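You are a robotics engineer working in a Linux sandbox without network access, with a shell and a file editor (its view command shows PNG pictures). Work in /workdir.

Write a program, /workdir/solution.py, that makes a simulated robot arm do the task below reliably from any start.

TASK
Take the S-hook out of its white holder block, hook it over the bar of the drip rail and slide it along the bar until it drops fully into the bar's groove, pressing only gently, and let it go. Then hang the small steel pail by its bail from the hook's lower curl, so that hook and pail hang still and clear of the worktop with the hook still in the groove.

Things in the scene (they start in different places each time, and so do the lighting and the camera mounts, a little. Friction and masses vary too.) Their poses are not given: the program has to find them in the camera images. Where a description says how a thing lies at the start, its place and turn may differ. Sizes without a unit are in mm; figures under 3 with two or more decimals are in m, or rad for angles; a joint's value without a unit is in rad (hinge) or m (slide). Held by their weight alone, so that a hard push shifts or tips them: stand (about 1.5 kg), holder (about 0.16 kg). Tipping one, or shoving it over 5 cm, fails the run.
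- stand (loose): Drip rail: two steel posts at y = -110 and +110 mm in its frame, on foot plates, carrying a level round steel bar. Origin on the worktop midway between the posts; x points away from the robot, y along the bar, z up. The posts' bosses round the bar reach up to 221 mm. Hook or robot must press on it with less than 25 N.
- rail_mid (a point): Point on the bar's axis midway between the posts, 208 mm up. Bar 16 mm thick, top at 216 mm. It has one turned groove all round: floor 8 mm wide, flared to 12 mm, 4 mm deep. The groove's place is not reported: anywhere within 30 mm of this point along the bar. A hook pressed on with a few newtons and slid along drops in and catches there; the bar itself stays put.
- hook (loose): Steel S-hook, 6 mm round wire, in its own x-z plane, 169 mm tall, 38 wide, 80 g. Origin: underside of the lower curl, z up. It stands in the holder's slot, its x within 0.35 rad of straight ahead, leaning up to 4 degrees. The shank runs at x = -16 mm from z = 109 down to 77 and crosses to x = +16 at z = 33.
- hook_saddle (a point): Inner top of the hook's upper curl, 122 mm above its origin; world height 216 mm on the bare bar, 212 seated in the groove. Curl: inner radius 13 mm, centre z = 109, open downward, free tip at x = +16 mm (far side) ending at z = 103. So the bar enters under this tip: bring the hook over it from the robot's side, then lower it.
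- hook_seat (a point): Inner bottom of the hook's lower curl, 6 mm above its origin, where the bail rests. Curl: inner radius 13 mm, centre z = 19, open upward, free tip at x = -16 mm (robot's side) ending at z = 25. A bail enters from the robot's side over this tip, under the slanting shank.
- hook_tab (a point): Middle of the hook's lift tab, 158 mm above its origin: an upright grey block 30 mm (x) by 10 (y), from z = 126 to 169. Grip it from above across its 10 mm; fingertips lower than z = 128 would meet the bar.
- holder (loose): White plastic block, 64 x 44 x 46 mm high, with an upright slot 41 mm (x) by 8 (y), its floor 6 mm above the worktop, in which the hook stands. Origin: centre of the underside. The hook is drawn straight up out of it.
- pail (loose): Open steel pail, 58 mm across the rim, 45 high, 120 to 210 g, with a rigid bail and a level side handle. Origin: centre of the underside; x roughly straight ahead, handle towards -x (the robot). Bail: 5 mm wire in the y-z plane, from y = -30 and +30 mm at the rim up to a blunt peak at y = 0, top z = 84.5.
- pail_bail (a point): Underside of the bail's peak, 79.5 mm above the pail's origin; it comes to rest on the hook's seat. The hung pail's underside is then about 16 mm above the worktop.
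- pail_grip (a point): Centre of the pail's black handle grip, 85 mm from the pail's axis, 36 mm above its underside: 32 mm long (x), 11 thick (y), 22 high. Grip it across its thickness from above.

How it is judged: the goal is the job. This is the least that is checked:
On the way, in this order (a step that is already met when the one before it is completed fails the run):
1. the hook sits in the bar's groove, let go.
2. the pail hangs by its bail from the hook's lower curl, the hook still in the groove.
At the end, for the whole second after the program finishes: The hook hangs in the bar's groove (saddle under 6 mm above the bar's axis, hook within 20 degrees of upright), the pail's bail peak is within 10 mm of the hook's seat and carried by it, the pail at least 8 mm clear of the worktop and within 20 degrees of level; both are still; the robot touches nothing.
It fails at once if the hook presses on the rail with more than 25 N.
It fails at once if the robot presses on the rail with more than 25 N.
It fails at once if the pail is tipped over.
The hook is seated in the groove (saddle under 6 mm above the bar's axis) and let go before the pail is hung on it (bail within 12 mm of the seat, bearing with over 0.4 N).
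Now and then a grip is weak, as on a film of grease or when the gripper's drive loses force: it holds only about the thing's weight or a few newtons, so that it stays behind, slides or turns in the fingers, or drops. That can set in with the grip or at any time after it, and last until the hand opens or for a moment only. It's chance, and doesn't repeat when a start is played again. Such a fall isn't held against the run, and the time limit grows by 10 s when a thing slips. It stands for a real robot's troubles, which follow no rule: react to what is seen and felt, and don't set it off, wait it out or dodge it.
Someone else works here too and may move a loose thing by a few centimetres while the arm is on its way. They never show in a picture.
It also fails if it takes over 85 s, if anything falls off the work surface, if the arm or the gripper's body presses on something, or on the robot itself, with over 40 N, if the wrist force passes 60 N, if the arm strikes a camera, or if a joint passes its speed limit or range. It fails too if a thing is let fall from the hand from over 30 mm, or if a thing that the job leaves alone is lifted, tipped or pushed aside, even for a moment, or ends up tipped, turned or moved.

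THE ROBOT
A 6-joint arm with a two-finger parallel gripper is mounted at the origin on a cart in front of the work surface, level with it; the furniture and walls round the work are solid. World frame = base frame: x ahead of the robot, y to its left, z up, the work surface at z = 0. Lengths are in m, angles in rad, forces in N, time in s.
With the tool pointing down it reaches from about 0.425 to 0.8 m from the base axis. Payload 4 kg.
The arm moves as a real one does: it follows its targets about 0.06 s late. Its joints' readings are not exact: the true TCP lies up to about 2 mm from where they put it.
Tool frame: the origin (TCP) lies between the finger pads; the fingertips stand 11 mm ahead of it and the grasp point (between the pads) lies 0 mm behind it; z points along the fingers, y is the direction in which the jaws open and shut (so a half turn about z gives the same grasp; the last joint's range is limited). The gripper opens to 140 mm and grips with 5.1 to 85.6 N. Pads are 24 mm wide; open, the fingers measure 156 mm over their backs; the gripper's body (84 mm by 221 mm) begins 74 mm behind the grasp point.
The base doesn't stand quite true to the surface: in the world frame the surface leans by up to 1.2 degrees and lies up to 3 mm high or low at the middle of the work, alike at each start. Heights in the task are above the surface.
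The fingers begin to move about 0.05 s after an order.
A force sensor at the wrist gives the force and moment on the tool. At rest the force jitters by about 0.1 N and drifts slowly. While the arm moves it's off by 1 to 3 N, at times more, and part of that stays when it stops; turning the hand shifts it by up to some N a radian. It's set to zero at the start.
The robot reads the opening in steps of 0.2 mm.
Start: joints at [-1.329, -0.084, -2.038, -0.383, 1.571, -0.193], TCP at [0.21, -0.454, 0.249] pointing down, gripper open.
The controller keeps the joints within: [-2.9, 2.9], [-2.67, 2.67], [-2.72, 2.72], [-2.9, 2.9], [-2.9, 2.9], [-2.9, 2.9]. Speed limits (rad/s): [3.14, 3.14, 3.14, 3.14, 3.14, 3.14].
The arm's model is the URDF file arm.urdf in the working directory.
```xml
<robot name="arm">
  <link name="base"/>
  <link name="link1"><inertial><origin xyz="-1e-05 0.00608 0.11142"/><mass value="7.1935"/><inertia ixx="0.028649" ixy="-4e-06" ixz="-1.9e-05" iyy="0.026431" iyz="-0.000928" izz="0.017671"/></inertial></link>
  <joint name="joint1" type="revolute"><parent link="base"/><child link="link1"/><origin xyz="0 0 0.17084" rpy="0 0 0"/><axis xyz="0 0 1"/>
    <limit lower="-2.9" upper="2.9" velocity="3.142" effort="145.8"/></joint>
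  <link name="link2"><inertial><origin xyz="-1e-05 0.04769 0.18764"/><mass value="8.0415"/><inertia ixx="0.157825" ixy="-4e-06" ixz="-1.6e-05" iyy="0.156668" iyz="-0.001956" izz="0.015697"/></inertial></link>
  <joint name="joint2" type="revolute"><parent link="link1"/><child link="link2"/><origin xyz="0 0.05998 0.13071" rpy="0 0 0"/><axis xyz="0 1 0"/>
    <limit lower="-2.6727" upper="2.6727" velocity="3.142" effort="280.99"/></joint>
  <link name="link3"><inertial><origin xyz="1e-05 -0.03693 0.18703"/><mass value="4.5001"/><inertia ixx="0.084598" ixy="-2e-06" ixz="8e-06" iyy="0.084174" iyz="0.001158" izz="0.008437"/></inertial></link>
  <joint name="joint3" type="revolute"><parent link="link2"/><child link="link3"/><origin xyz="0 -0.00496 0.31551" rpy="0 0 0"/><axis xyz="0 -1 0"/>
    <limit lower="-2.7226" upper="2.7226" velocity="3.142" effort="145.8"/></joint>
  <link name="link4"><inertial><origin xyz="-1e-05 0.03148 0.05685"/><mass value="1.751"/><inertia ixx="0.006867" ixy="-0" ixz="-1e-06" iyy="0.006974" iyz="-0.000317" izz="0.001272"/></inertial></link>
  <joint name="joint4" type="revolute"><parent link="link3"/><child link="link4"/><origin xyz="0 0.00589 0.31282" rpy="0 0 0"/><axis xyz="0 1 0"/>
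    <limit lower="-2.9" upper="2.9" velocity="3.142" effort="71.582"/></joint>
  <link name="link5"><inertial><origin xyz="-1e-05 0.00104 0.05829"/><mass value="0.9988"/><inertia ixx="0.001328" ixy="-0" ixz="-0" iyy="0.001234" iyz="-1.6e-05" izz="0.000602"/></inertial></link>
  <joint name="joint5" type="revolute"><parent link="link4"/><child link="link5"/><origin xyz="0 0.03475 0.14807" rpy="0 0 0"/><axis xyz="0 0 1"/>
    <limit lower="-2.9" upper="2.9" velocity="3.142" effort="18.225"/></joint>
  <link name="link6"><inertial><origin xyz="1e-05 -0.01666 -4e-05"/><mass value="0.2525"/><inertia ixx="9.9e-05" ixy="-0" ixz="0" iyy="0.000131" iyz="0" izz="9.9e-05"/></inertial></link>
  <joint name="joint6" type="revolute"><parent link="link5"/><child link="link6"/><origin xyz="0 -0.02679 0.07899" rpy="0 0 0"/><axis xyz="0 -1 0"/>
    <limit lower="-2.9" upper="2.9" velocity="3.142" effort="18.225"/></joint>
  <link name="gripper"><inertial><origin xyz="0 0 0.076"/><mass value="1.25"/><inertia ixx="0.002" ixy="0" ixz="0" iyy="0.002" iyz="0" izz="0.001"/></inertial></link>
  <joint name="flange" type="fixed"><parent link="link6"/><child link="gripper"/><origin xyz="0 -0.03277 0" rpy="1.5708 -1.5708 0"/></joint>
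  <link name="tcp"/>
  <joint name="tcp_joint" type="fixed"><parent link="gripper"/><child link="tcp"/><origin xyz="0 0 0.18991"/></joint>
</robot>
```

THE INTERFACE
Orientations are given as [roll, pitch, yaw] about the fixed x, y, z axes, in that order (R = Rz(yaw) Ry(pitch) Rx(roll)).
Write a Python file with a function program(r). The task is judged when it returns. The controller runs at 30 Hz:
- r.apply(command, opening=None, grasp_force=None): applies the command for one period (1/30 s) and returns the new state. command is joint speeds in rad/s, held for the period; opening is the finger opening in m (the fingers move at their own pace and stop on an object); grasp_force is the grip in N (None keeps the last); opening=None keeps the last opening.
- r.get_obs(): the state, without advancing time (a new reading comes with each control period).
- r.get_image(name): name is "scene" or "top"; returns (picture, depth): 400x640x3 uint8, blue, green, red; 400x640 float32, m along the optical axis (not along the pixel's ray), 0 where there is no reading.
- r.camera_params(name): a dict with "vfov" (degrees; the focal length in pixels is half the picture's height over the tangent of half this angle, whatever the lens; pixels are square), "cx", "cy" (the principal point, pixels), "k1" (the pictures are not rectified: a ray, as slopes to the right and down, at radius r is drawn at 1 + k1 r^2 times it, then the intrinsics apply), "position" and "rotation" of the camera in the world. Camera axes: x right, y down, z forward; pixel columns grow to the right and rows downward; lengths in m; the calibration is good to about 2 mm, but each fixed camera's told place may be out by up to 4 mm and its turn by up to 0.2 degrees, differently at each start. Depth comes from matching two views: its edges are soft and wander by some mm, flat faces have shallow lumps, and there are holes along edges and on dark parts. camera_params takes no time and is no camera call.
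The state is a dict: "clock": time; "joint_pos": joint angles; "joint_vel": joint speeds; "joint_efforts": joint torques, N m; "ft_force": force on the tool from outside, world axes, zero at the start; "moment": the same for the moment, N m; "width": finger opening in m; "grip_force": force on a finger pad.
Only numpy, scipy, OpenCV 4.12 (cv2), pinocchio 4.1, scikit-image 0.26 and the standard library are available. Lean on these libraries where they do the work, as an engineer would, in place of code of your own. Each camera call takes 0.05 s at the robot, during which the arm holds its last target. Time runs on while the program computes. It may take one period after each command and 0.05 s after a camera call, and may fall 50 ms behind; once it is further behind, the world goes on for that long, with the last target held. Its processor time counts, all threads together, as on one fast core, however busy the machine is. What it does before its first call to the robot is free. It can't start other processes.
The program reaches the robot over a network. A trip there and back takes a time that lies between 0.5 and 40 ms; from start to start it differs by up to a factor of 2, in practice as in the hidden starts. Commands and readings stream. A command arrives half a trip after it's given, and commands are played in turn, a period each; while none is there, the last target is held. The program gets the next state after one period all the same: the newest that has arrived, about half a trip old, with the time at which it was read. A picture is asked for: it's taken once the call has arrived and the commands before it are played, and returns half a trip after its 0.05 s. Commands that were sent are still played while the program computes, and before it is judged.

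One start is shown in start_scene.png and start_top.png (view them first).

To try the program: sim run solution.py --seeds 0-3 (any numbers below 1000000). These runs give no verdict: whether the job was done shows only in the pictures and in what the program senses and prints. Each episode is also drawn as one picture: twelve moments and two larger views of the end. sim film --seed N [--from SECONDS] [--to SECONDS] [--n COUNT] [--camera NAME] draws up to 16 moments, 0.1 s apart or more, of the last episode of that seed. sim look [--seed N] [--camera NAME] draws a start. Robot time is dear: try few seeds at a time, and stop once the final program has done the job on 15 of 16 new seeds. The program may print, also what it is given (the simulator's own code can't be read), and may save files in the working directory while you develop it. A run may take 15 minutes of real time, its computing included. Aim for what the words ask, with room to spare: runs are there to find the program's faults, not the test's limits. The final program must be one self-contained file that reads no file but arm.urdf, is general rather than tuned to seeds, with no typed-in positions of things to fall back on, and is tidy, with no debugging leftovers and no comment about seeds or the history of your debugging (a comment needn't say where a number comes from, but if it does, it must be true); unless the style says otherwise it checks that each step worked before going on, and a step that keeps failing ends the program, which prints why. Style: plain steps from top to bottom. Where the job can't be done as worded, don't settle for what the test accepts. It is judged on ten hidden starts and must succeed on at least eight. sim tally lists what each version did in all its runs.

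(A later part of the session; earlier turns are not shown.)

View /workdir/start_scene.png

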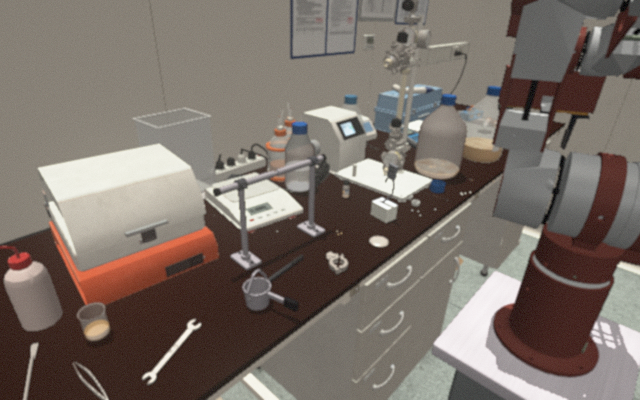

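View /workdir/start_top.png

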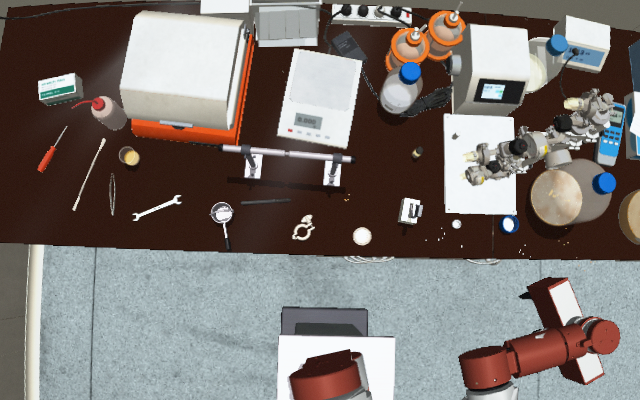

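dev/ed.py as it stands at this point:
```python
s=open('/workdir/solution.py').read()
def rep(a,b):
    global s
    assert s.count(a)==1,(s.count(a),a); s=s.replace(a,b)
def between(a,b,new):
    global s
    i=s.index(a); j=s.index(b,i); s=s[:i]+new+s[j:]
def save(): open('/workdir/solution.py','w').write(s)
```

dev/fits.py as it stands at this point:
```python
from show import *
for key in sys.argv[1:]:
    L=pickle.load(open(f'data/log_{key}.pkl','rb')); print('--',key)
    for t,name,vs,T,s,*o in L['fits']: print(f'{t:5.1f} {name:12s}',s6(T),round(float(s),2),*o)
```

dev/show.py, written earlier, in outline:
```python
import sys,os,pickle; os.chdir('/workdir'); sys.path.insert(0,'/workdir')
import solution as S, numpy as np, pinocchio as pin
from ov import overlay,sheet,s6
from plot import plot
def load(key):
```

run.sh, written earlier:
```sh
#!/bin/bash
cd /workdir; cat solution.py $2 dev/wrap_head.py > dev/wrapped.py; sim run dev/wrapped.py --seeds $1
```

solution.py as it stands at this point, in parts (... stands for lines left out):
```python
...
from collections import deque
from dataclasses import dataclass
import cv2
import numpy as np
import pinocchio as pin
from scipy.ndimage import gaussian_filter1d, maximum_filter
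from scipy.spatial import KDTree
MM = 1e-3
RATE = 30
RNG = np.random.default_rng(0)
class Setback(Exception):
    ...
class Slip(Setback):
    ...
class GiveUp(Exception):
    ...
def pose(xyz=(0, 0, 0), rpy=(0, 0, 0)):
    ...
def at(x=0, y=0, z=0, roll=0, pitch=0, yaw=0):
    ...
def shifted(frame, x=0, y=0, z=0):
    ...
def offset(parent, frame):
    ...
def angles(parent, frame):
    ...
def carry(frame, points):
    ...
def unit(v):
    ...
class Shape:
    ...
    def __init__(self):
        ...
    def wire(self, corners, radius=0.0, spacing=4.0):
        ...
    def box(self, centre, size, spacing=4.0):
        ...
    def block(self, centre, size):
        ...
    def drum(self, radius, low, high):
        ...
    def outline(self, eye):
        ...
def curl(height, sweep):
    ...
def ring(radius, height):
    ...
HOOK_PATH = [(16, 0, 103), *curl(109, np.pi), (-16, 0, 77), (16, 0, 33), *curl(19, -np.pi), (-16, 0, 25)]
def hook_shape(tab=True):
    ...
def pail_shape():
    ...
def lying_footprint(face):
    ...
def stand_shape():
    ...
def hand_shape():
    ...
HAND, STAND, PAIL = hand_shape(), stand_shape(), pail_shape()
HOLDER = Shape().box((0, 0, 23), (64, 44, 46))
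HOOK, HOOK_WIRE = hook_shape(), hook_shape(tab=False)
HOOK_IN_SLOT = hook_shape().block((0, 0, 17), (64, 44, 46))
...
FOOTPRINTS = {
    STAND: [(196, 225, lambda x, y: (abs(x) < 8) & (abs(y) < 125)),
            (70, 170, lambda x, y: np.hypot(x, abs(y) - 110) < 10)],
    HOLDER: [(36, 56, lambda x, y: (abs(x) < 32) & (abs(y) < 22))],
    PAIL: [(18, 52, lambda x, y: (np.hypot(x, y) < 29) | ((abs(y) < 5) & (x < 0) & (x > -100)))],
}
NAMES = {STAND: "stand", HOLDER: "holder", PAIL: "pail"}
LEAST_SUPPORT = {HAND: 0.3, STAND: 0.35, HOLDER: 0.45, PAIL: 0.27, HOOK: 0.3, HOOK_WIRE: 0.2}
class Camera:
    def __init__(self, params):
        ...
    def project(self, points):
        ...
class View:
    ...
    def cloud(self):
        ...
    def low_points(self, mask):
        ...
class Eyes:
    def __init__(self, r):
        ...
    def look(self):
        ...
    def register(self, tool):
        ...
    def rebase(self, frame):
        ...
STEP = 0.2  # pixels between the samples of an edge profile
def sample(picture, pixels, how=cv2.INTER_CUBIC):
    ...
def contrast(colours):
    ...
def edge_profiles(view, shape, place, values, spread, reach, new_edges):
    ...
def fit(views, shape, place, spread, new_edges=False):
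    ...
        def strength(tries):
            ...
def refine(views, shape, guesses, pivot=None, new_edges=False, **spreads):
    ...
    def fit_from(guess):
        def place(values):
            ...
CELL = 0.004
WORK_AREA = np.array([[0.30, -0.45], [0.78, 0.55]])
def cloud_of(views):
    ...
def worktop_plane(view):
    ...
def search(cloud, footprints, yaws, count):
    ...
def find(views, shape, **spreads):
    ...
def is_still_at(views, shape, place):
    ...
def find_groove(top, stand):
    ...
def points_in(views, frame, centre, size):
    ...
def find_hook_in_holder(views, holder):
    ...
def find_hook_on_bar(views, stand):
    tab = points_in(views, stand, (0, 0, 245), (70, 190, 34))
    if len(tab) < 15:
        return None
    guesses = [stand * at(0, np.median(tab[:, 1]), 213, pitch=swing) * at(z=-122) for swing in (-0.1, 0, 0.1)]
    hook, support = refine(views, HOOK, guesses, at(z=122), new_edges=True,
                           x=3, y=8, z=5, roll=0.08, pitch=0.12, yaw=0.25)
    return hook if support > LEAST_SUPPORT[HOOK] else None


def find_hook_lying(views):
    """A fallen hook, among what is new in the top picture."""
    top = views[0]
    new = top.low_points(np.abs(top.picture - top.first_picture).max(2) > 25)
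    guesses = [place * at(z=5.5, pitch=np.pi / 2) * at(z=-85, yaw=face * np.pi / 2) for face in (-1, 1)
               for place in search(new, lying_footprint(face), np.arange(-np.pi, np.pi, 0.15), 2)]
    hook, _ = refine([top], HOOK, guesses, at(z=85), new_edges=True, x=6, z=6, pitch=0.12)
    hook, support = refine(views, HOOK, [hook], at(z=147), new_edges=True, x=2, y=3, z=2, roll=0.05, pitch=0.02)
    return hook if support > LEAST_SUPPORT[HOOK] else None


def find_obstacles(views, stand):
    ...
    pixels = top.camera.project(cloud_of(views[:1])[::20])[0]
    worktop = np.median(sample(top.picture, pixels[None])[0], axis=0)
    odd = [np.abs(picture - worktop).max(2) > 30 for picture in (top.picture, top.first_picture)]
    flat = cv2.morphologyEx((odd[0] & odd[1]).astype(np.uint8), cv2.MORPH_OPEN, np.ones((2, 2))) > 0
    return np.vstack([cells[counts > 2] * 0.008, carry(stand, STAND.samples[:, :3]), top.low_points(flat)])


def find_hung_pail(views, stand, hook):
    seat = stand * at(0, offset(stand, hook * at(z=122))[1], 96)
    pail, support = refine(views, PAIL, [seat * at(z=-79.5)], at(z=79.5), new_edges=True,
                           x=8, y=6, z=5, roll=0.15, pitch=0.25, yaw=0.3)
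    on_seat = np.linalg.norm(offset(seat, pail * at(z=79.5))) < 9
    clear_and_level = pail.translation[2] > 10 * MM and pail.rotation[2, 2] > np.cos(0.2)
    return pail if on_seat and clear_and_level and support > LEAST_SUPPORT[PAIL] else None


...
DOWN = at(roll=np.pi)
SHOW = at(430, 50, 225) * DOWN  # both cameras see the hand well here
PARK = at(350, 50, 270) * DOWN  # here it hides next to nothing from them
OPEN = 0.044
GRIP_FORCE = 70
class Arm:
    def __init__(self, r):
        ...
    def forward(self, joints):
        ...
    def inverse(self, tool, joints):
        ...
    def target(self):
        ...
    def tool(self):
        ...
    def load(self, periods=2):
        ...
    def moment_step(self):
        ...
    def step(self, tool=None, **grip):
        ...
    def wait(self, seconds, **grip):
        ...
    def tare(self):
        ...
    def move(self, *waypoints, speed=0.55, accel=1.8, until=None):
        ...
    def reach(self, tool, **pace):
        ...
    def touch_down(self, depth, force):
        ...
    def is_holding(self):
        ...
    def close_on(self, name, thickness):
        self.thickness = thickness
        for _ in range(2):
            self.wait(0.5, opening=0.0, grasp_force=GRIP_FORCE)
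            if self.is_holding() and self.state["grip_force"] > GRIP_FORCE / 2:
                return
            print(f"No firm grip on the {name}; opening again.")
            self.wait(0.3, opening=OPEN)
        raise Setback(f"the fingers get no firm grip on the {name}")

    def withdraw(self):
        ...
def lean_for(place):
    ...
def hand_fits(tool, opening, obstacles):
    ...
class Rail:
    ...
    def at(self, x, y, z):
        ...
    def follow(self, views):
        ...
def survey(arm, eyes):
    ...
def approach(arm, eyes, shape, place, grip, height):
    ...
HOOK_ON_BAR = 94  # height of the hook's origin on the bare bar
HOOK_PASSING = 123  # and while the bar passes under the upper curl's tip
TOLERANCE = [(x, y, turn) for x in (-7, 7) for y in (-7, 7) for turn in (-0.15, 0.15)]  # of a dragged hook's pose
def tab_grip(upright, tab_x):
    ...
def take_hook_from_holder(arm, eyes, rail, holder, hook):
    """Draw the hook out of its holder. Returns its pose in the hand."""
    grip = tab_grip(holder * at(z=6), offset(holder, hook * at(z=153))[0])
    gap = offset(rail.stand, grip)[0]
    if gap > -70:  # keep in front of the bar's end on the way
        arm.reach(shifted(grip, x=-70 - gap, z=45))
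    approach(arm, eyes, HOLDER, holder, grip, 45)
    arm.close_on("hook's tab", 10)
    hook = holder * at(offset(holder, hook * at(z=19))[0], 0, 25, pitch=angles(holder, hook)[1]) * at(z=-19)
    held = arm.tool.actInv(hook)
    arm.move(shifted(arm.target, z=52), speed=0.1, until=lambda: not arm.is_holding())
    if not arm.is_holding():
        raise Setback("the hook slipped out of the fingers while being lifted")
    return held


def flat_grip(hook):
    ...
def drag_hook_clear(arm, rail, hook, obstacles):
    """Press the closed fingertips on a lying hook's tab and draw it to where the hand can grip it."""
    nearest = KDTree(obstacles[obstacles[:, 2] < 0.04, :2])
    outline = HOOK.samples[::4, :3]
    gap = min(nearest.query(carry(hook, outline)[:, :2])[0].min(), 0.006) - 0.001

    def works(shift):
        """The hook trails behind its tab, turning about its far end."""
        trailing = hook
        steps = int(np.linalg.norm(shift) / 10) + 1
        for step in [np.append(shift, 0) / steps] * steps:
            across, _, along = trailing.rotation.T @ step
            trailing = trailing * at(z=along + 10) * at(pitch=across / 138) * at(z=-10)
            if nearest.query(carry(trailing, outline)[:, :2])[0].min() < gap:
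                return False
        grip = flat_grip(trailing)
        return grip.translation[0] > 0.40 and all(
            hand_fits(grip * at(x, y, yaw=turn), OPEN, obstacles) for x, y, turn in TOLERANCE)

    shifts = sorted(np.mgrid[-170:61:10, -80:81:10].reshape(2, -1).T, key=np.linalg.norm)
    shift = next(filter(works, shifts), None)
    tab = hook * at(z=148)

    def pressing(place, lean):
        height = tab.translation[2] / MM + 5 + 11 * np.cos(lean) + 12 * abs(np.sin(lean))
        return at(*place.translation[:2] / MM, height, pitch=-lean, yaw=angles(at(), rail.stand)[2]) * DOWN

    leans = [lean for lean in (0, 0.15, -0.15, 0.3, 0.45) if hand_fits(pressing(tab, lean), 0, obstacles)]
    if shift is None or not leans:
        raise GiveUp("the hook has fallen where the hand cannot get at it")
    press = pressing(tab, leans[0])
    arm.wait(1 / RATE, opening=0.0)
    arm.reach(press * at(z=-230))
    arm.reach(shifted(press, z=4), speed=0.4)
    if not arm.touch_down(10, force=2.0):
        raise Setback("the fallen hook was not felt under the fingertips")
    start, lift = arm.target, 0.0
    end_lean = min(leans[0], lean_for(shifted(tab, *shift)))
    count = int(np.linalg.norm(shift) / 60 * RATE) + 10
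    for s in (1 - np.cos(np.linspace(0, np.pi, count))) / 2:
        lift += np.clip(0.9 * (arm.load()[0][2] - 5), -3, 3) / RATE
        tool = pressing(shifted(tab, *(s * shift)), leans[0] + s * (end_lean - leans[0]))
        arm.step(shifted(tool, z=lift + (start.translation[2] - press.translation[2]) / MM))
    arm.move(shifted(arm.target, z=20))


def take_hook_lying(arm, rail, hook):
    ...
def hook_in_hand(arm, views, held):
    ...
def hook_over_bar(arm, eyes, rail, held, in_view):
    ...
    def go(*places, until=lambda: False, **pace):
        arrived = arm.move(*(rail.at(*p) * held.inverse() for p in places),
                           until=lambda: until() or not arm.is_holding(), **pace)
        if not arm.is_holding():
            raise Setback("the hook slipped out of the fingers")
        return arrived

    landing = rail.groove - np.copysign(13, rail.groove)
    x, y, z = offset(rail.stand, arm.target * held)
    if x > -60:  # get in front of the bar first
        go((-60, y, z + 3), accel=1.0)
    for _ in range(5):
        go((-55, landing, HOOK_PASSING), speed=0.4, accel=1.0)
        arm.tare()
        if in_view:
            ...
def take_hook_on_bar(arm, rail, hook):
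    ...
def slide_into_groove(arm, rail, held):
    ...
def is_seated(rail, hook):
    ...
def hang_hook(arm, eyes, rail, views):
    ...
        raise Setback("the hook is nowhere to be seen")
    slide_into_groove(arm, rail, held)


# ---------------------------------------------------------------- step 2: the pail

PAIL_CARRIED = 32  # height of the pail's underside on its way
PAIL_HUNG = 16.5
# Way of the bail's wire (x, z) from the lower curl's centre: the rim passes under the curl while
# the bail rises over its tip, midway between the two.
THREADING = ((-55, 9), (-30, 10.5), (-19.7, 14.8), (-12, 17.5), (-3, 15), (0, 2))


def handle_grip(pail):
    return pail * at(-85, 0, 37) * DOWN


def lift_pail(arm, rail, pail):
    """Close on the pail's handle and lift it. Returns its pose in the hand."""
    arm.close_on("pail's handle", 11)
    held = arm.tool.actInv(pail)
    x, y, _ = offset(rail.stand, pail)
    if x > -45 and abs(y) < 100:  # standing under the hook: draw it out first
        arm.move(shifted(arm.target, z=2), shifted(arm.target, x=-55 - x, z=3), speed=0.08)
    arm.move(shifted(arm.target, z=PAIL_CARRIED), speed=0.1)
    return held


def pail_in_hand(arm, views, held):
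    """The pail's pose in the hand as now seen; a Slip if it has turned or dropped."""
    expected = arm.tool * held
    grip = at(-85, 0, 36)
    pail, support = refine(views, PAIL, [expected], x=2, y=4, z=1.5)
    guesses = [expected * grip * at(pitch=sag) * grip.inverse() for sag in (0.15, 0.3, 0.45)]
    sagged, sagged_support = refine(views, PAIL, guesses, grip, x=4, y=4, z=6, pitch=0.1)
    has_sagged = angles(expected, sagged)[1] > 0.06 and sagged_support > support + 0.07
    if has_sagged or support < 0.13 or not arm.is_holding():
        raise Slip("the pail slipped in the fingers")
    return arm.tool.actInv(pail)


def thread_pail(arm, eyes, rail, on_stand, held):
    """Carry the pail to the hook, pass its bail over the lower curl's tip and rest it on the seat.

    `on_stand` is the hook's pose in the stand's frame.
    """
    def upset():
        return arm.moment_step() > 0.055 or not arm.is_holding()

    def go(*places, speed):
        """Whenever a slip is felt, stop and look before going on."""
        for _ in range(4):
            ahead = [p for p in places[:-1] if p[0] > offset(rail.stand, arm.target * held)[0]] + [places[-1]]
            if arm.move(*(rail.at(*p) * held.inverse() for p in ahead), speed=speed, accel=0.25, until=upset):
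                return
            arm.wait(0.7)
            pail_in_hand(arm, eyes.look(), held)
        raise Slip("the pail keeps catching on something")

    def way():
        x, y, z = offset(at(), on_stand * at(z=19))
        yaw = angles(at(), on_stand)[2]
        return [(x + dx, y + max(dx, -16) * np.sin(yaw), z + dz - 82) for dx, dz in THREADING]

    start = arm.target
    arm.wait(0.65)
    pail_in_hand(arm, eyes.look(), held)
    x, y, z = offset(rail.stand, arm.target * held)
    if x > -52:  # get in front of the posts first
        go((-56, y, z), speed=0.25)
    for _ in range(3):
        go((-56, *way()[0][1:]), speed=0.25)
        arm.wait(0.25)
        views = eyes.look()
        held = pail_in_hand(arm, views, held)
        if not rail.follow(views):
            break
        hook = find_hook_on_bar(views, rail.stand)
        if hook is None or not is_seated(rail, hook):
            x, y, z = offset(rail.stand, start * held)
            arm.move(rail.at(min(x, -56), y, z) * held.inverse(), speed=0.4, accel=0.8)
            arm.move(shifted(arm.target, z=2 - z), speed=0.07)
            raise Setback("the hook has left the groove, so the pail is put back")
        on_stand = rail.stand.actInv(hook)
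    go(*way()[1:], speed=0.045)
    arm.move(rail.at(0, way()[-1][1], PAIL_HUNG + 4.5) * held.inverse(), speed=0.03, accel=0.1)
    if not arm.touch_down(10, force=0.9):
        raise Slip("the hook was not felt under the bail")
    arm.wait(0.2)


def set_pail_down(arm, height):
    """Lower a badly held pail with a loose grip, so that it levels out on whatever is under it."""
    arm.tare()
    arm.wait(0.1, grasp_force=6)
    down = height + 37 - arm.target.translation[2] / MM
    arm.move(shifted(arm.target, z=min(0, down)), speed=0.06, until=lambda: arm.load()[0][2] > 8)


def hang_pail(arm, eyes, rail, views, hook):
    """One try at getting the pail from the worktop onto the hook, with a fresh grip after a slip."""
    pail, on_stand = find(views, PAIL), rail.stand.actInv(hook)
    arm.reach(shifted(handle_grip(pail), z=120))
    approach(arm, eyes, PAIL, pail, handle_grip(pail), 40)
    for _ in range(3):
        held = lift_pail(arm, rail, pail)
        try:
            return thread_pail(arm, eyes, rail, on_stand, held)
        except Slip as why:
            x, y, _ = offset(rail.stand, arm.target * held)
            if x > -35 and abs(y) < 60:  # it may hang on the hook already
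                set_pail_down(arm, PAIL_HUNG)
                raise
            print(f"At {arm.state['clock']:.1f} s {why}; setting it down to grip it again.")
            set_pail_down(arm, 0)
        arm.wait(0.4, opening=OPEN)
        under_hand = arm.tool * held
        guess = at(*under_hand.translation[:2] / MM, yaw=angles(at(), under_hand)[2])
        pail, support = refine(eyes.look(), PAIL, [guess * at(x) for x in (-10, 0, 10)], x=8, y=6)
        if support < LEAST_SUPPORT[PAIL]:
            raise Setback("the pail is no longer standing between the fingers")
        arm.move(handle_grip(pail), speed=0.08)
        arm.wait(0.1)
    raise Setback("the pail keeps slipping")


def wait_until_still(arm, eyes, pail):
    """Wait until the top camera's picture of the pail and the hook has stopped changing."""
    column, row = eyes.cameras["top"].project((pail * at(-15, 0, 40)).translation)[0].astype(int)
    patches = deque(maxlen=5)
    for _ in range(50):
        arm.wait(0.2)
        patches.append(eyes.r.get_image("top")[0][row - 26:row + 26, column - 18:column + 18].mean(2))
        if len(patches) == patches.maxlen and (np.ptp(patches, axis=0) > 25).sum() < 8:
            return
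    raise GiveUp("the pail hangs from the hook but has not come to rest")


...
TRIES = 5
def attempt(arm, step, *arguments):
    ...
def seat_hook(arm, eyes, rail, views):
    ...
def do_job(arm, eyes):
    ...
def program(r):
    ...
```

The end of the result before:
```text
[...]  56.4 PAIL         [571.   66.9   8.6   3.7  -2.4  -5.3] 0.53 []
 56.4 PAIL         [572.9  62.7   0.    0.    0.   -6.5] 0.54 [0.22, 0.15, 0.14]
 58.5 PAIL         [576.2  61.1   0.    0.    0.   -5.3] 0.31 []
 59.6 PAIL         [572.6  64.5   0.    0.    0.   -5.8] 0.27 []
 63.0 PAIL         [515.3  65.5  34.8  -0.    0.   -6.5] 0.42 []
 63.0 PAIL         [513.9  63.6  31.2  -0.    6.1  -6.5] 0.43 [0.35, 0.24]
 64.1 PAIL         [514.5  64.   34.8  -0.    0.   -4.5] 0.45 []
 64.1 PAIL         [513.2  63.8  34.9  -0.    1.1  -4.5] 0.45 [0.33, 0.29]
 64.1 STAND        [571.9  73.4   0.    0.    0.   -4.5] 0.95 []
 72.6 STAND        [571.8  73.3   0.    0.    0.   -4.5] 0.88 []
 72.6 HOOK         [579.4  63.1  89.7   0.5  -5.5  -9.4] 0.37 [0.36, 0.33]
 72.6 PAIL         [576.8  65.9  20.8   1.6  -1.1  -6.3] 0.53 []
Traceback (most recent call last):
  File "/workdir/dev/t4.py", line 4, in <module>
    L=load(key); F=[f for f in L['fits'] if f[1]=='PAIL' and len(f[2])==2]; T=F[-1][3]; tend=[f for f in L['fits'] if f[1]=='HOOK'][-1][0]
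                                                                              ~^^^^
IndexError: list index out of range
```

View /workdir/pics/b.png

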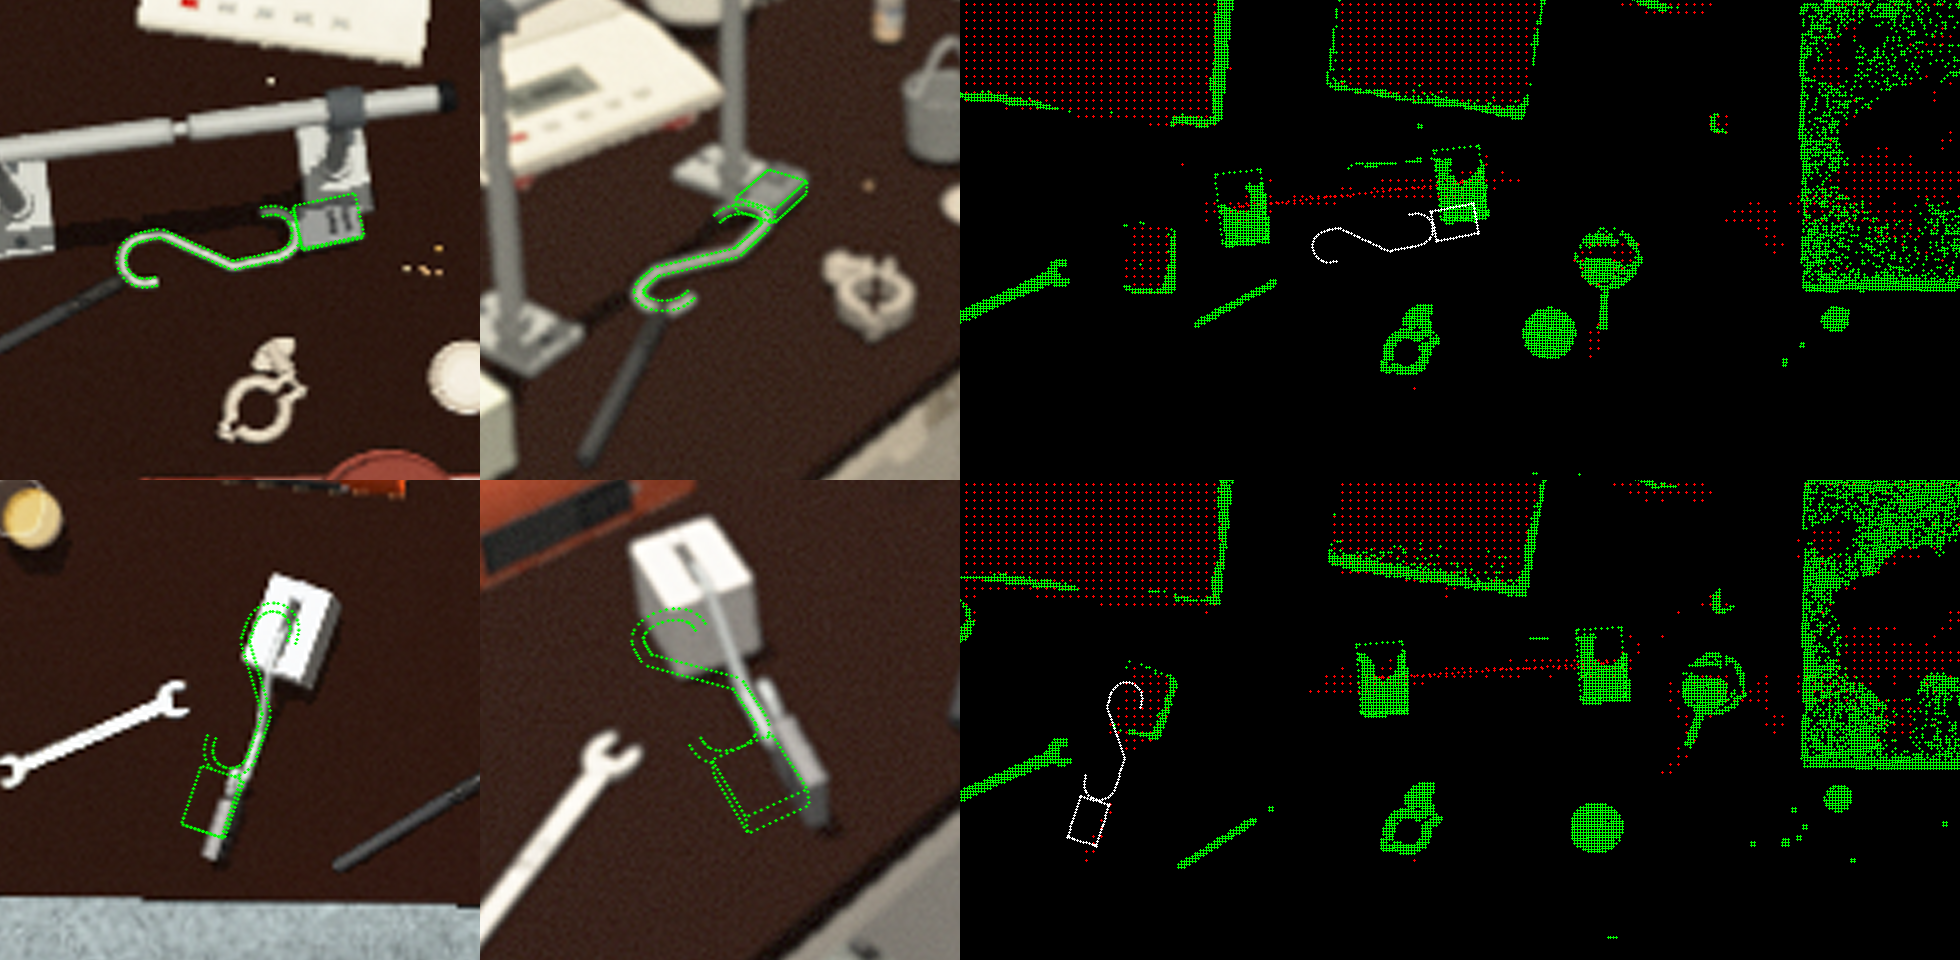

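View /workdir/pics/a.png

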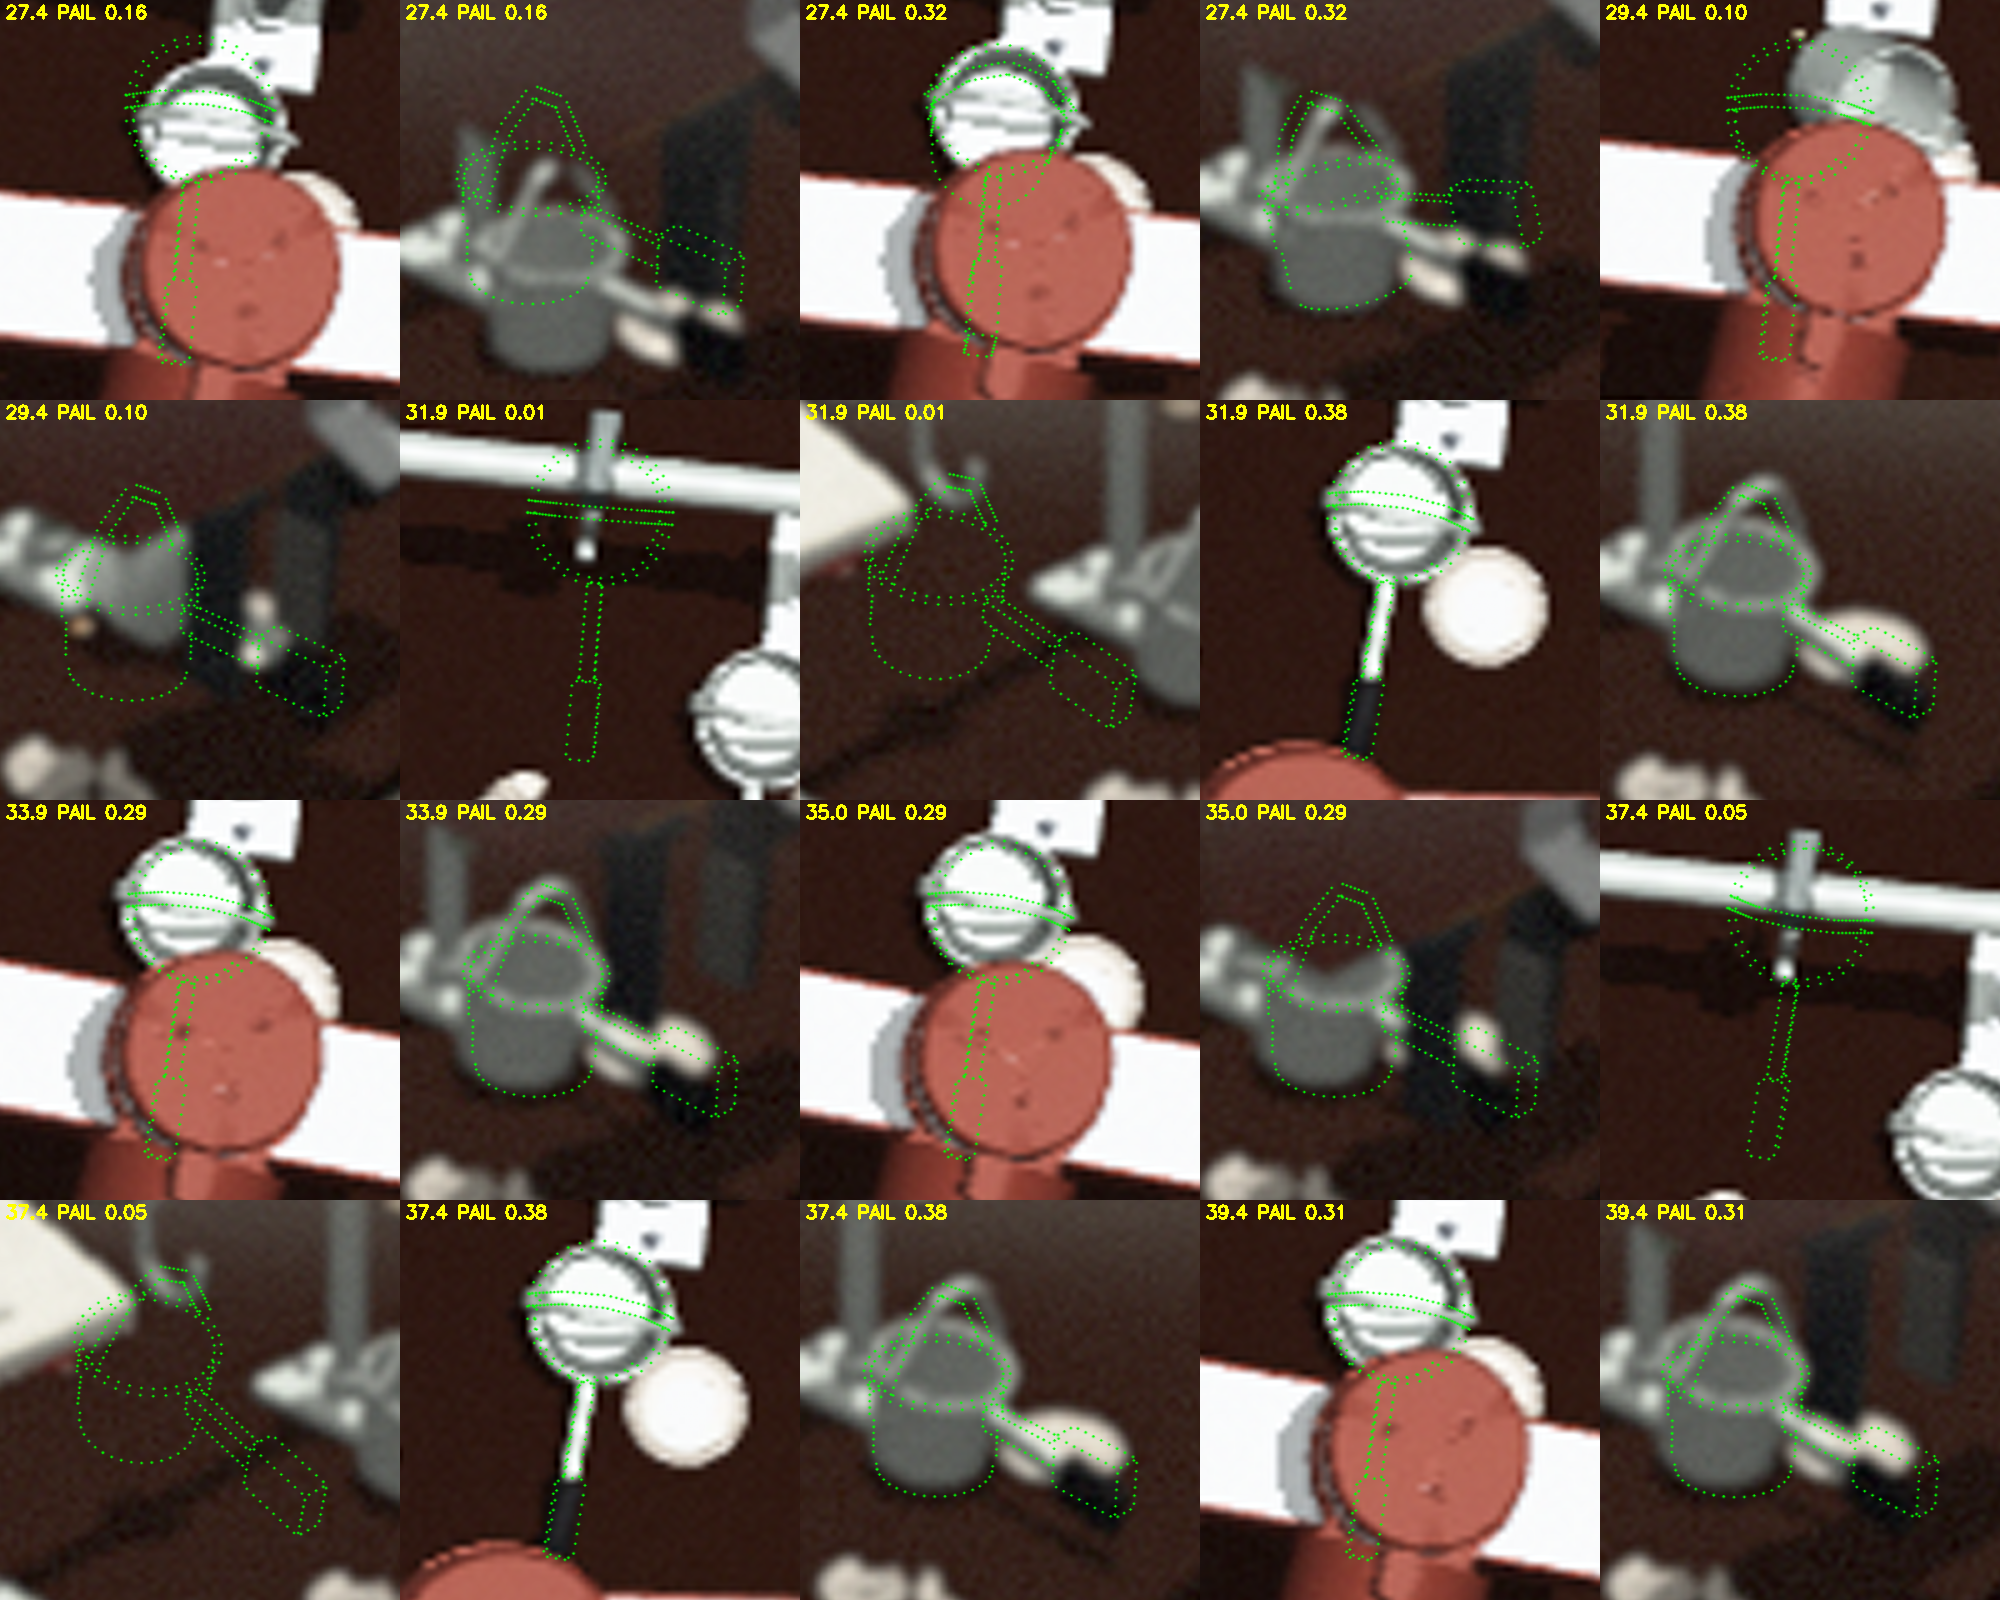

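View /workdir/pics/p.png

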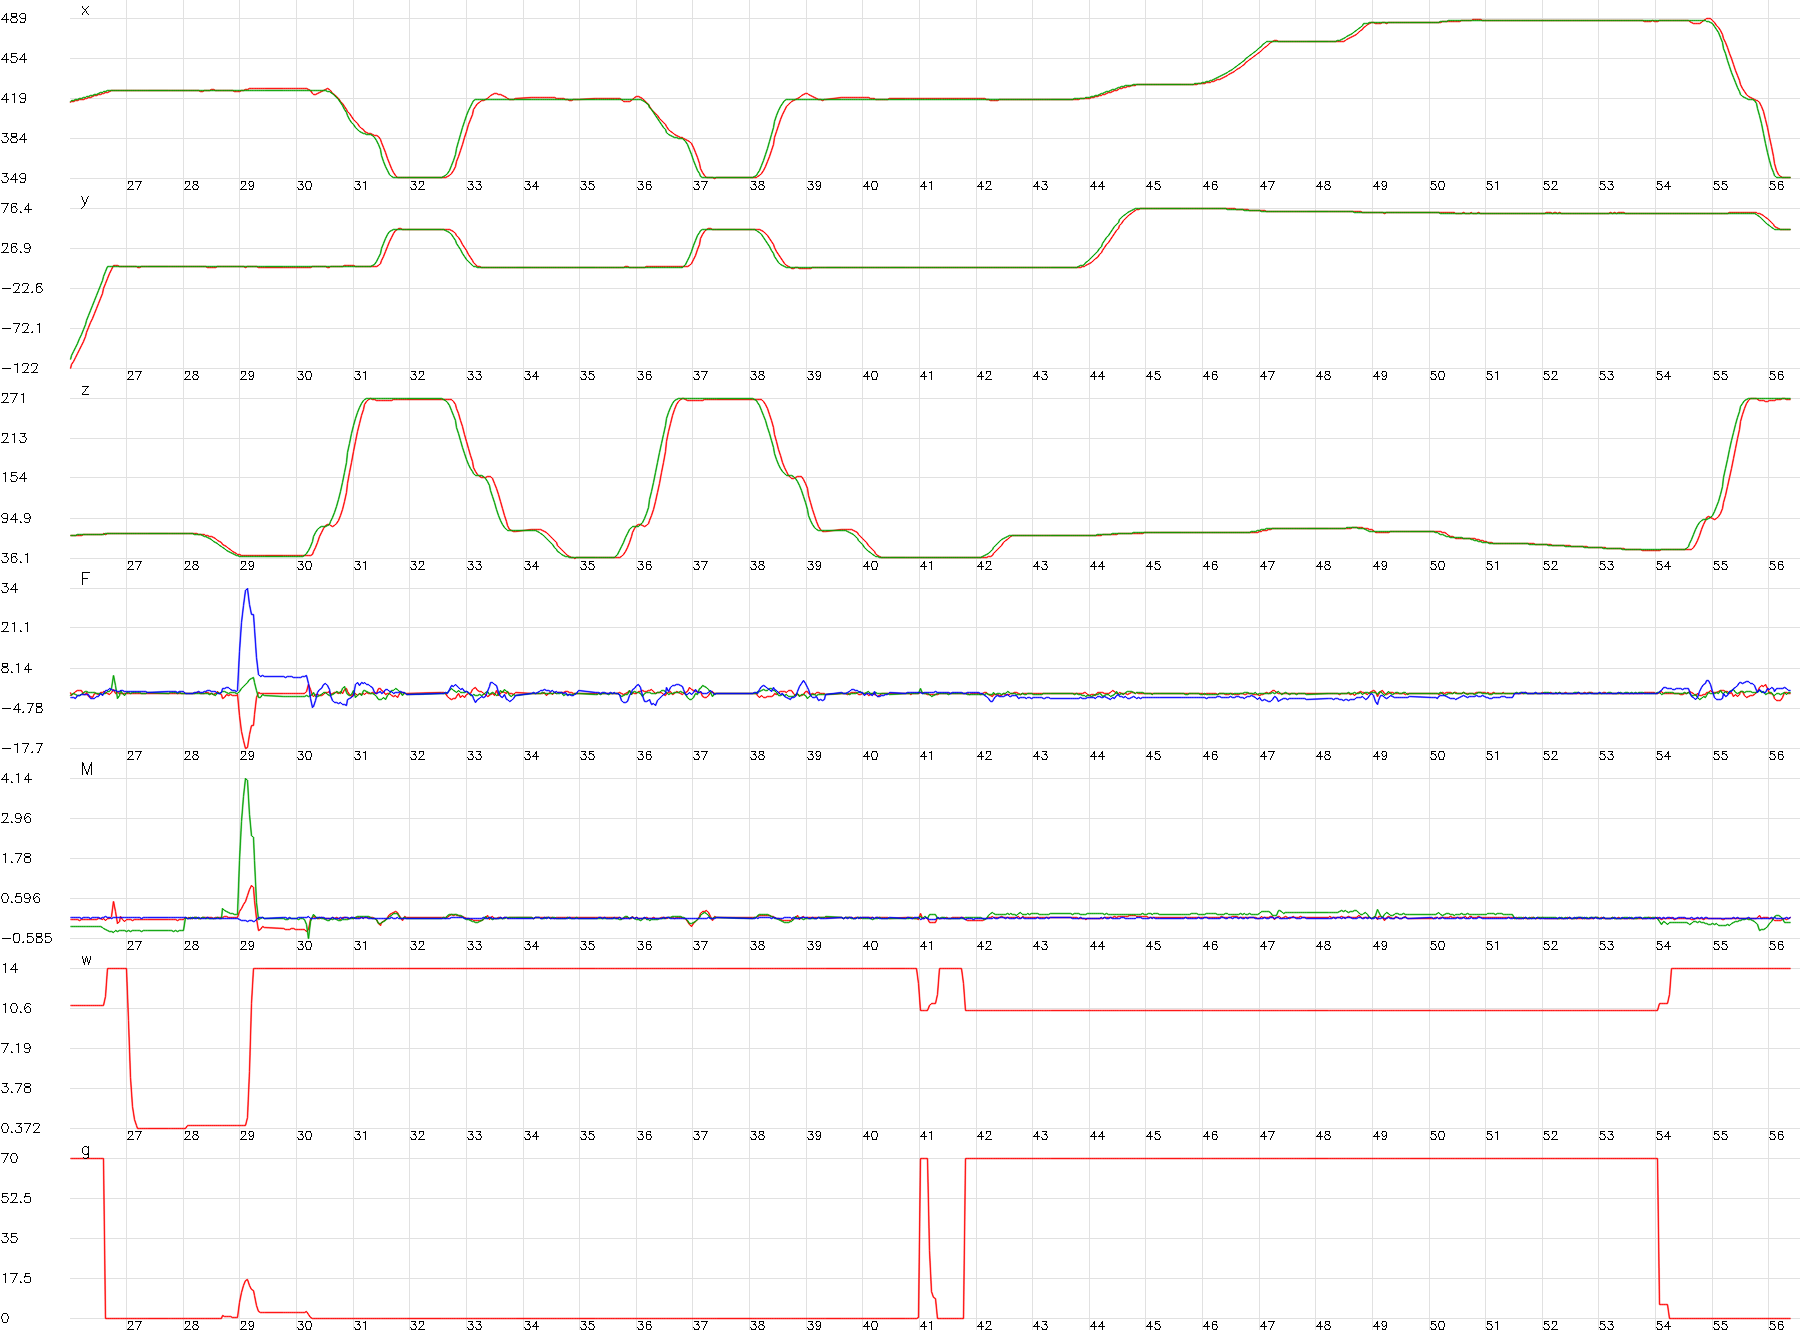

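```bash
cd /workdir/dev; python3 - <<'E'
from ed import *
import ed
between('    nearest = KDTree','    def works','''    outline = HOOK.samples[::4, :3]
    low = obstacles[obstacles[:, 2] < 0.04, :2]
    nearest = KDTree(low[KDTree(carry(hook, outline)[:, :2]).query(low)[0] > 0.015])  # not what it rests on
    tall = obstacles[obstacles[:, 2] > 0.025]

''')
rep(".min() < gap:",".min() < 0.007:")
rep("hand_fits(pressing(tab, lean), 0, obstacles)","hand_fits(pressing(tab, lean), 0, tall)")
rep('''        for _ in range(2):
            self.wait(0.5, opening=0.0''','''        for _ in range(3):
            self.wait(0.5, opening=0.0''')
rep("return hook if support > LEAST_SUPPORT[HOOK] else None\n\n\ndef find_obstacles","return hook if support > 1.5 * LEAST_SUPPORT[HOOK] else None\n\n\ndef find_obstacles")
rep('''def find_hung_pail''','''def find_pail(views):
    """The pail on the worktop. After a fall it may stand tilted, one edge on something."""
    pail = find(views, PAIL)
    level, level_support = refine(views, PAIL, [pail], x=2, y=2, yaw=0.03)
    guesses = [pail * at(z=3, pitch=tilt) for tilt in (-0.12, 0, 0.12)]
    tilted, support = refine(views, PAIL, guesses, at(z=30), x=5, y=5, z=4, roll=0.12, pitch=0.1, yaw=0.05)
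    return tilted if tilted.rotation[2, 2] < np.cos(0.06) and support > level_support + 0.1 else level


def find_hung_pail''')
rep("pail, on_stand = find(views, PAIL),","pail, on_stand = find_pail(views),")
rep('''    return pail * at(-85, 0, 37) * DOWN
''','''    roll, _, yaw = angles(at(), pail)
    return pose((pail * at(-85, 0, 37)).translation, (roll, 0, yaw)) * DOWN
''')
rep("for sag in (0.15, 0.3, 0.45)]","for sag in (-0.13, 0.15, 0.3, 0.45)]")
rep("has_sagged = angles(expected, sagged)[1] > 0.06 and","has_sagged = abs(angles(expected, sagged)[1]) > 0.06 and")
rep('''    if has_sagged or support < 0.13 or not arm.is_holding():
''','''    if not arm.is_holding():
        raise Setback("the pail dropped out of the fingers")
    if has_sagged or support < 0.13:
''')
rep("a Slip if it has turned or dropped","a Slip if it has turned")
rep('''    arm.tare()
    arm.wait(0.1, grasp_force=6)''','''    def stopped():
        return arm.load()[0][2] > 7 or not arm.is_holding()

    arm.tare()
    arm.wait(0.1, grasp_force=6)''')
rep("speed=0.06, until=lambda: arm.load()[0][2] > 8)","speed=0.05, until=stopped)")
rep('''    if x > -52:  # get in front of the posts first
        go((-56, y, z), speed=0.25)
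    for _ in range(3):
        go((-56, *way()''','''    if x > LANE + 4:  # get in front of the posts first
        go((LANE, y, z), speed=0.25)
    for _ in range(3):
        go((LANE, *way()''')
rep("rail.at(min(x, -56), y, z)","rail.at(min(x, LANE), y, z)")
rep('''PAIL_HUNG = 16.5
''','''PAIL_HUNG = 16.5
LANE = -62  # x in the stand's frame at which the pail passes the posts and their foot plates
''')
rep("x=-55 - x, z=3)","x=LANE - x, z=3)")
rep('''    for _ in range(50):
        arm.wait(0.2)''','''    deadline = arm.state["clock"] + 15
    if deadline - 15 < TIME_LIMIT - 2:
        deadline = min(deadline, TIME_LIMIT - 1.5)
    while arm.state["clock"] < deadline:
        arm.wait(0.2)''')
rep('''    deadline = arm.state["clock"] + 15
    if deadline - 15 < TIME_LIMIT - 2:
        deadline = min(deadline, TIME_LIMIT - 1.5)
''','''    deadline = arm.state["clock"] + np.clip(TIME_LIMIT - 1 - arm.state["clock"], 1.5, 15)
''')
rep("RATE = 30\n","RATE = 30\nTIME_LIMIT = 85\n")
save()
E
python3 fits.py 5042 4074 1285 5139 7746| grep -A0 ' HOOK  '; python3 - <<'E'
from show import *
L=load('7746'); g=np.array([(s[0]['clock'],s[0]['grip_force'],s[0]['width']*1e3) for s in L['steps']]); print(g[(g[:,0]>6)&(g[:,0]<8.2)][::2].round(1).tolist())
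from solution import *
L=load('7743')
for t in (18.8,31.9,56.4):
    f=[f for f in L['fits'] if f[1]=='STAND' and abs(f[0]-t)<.06][0]; print(s6(find_pail([view(L,*x) for x in f[2]])))
E
cat > fold.py <<'E'

def _program0(r):
    arm=Arm(r); arm.move(PARK); arm.wait(.5); arm.joints=np.array(arm.state['joint_pos'])
    for z in (70,):
        arm.move(at(420,0,z)*DOWN)
        for x in (420,410,400,390,380,372):
            arm.move(at(x,0,z)*DOWN,speed=.03); arm.wait(.4); q=arm.state['joint_pos']
            print(x,q[2].round(2),(arm.state['joint_efforts']-pin.computeGeneralizedGravity(arm.model,arm.data,q)).round(1),offset(arm.target,arm.tool).round(1))
program=_program0
E
./run.sh 0 dev/fold.py
```

```text
 10.6 HOOK         [524.8  -8.9   5.5  90.    0.  173.5] 1.64 [1.11, 0.5, 0.5]
 10.6 HOOK         [524.7  -9.1   4.   89.5   0.  173.5] 1.16 []
--
 18.6 HOOK         [ 550.1    1.1    5.5   90.     0.  -159.1] 1.69 [1.15, 0.46, 0.46]
 18.6 HOOK         [ 550.4    1.2    4.1   89.5    0.  -159. ] 1.24 []
--
 38.7 HOOK         [628.5  65.9  89.2   0.4  -2.6  -9.1] 0.58 [0.57, 0.57]
--
 55.3 HOOK         [629.3  64.2  89.6  -0.3  -3.2  -9.9] 0.44 [0.43, 0.43]
--
 11.4 HOOK         [526.3  86.3   5.5  90.    0.   -7.7] 1.63 [1.1, 0.49, 0.48]
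 11.4 HOOK         [526.5  86.6   4.4  89.7   0.   -7.8] 1.14 []
--
 30.2 HOOK         [589.8 123.2  90.3  -0.3  -3.6 -12.2] 0.58 [0.58, 0.57]
--
 47.0 HOOK         [590.6 121.8  89.9  -0.7  -4.2 -12.1] 0.49 [0.49, 0.47]
--
 19.2 HOOK         [581.7 117.6  89.5  -0.2  -2.8  -8.2] 0.62 [0.62, 0.61]
--
 35.3 HOOK         [573.2 132.2   5.5 -90.    0.   75.6] 1.62 [1.1, 0.12, 0.09]
 35.3 HOOK         [573.7 132.2   4.2 -89.3   0.   75.6] 1.22 []
--
 53.9 HOOK         [610.6 127.7  88.9  -2.3  -1.8  -4.9] 0.66 [0.66, 0.62]
--
 70.1 HOOK         [610.1 131.9  89.2  -0.6  -1.6  -4.4] 0.52 [0.52, 0.51]
--
 10.3 HOOK         [579.3 381.2   5.5 -90.    0.   73.8] 0.57 [0.39, 0.3, 0.19]
 10.3 HOOK         [578.9 380.4   7.9 -90.7   0.   73.7] 0.38 []
--
 18.8 HOOK         [529.8 199.8   5.5  90.    0.   10.8] 1.47 [0.96, 0.39, 0.39]
 18.8 HOOK         [530.  200.1   7.7  90.    0.   10.8] 1.01 []
seed 0: stopped at 7.90 s: the program stopped with an error, or used up its computing time (7.9 s)
  peaks (forces smoothed over 0.04 s; joint_speed as a share of its limit): {'wrist_N': 3.63, 'joint_speed': 0.77}
  printed:
    Traceback (most recent call last):
      File "/workdir/dev/wrapped.py", line 1105, in program
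        try: _program(r)
             ~~~~~~~~^^^
      File "/workdir/dev/wrapped.py", line 1082, in _program0
        arm.move(at(x,0,z)*DOWN,speed=.03); arm.wait(.4); q=arm.state['joint_pos']
        ~~~~~~~~^^^^^^^^^^^^^^^^^^^^^^^^^^
      File "/workdir/dev/wrapped.py", line 543, in move
        self.step(pin.SE3(frames[i].rotation @ pin.exp3((where - i) * turns[i]),
        ~~~~~~~~~^^^^^^^^^^^^^^^^^^^^^^^^^^^^^^^^^^^^^^^^^^^^^^^^^^^^^^^^^^^^^^^
      File "/workdir/dev/wrapped.py", line 1101, in _s
        _step(self,*a,**k); _LOG['steps'].append((self.state,self.joints.copy(),self.load(1)[0],self.base,self.load(1)[1]))
        ~~~~~^^^^^^^^^^^^^
      File "/workdir/dev/wrapped.py", line 516, in step
        raise GiveUp("a pose is out of the arm's reach")
    program.GiveUp: a pose is out of the arm's reach
    420 -2.55 [ 1.8 -3.8 -1.5 -0.5  0.2 -0.1] [ 0.8  0.1 -0.7]
    410 -2.59 [-1.1 -0.1 -0.6 -0.7  0.2 -0.2] [ 0.1 -0.2 -0.1]
    400 -2.62 [-0.9 -0.8 -0.7 -0.8  0.1 -0.1] [ 0.1 -0.2 -0. ]
    390 -2.65 [-0.9 -0.6 -0.6 -0.7 -0.  -0.2] [ 0.1 -0.2 -0. ]
    380 -2.69 [-1.  -0.6 -0.7 -0.7 -0.  -0.2] [ 0.1 -0.2 -0. ]
    LOG 5042
seed 0 drawn, picture: /workdir/pics/film_46_0.png
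1 run
Traceback (most recent call last):
  File "<stdin>", line 1, in <module>
  File "/workdir/dev/show.py", line 3, in <module>
    from ov import overlay,sheet,s6
ModuleNotFoundError: No module named 'ov'
```

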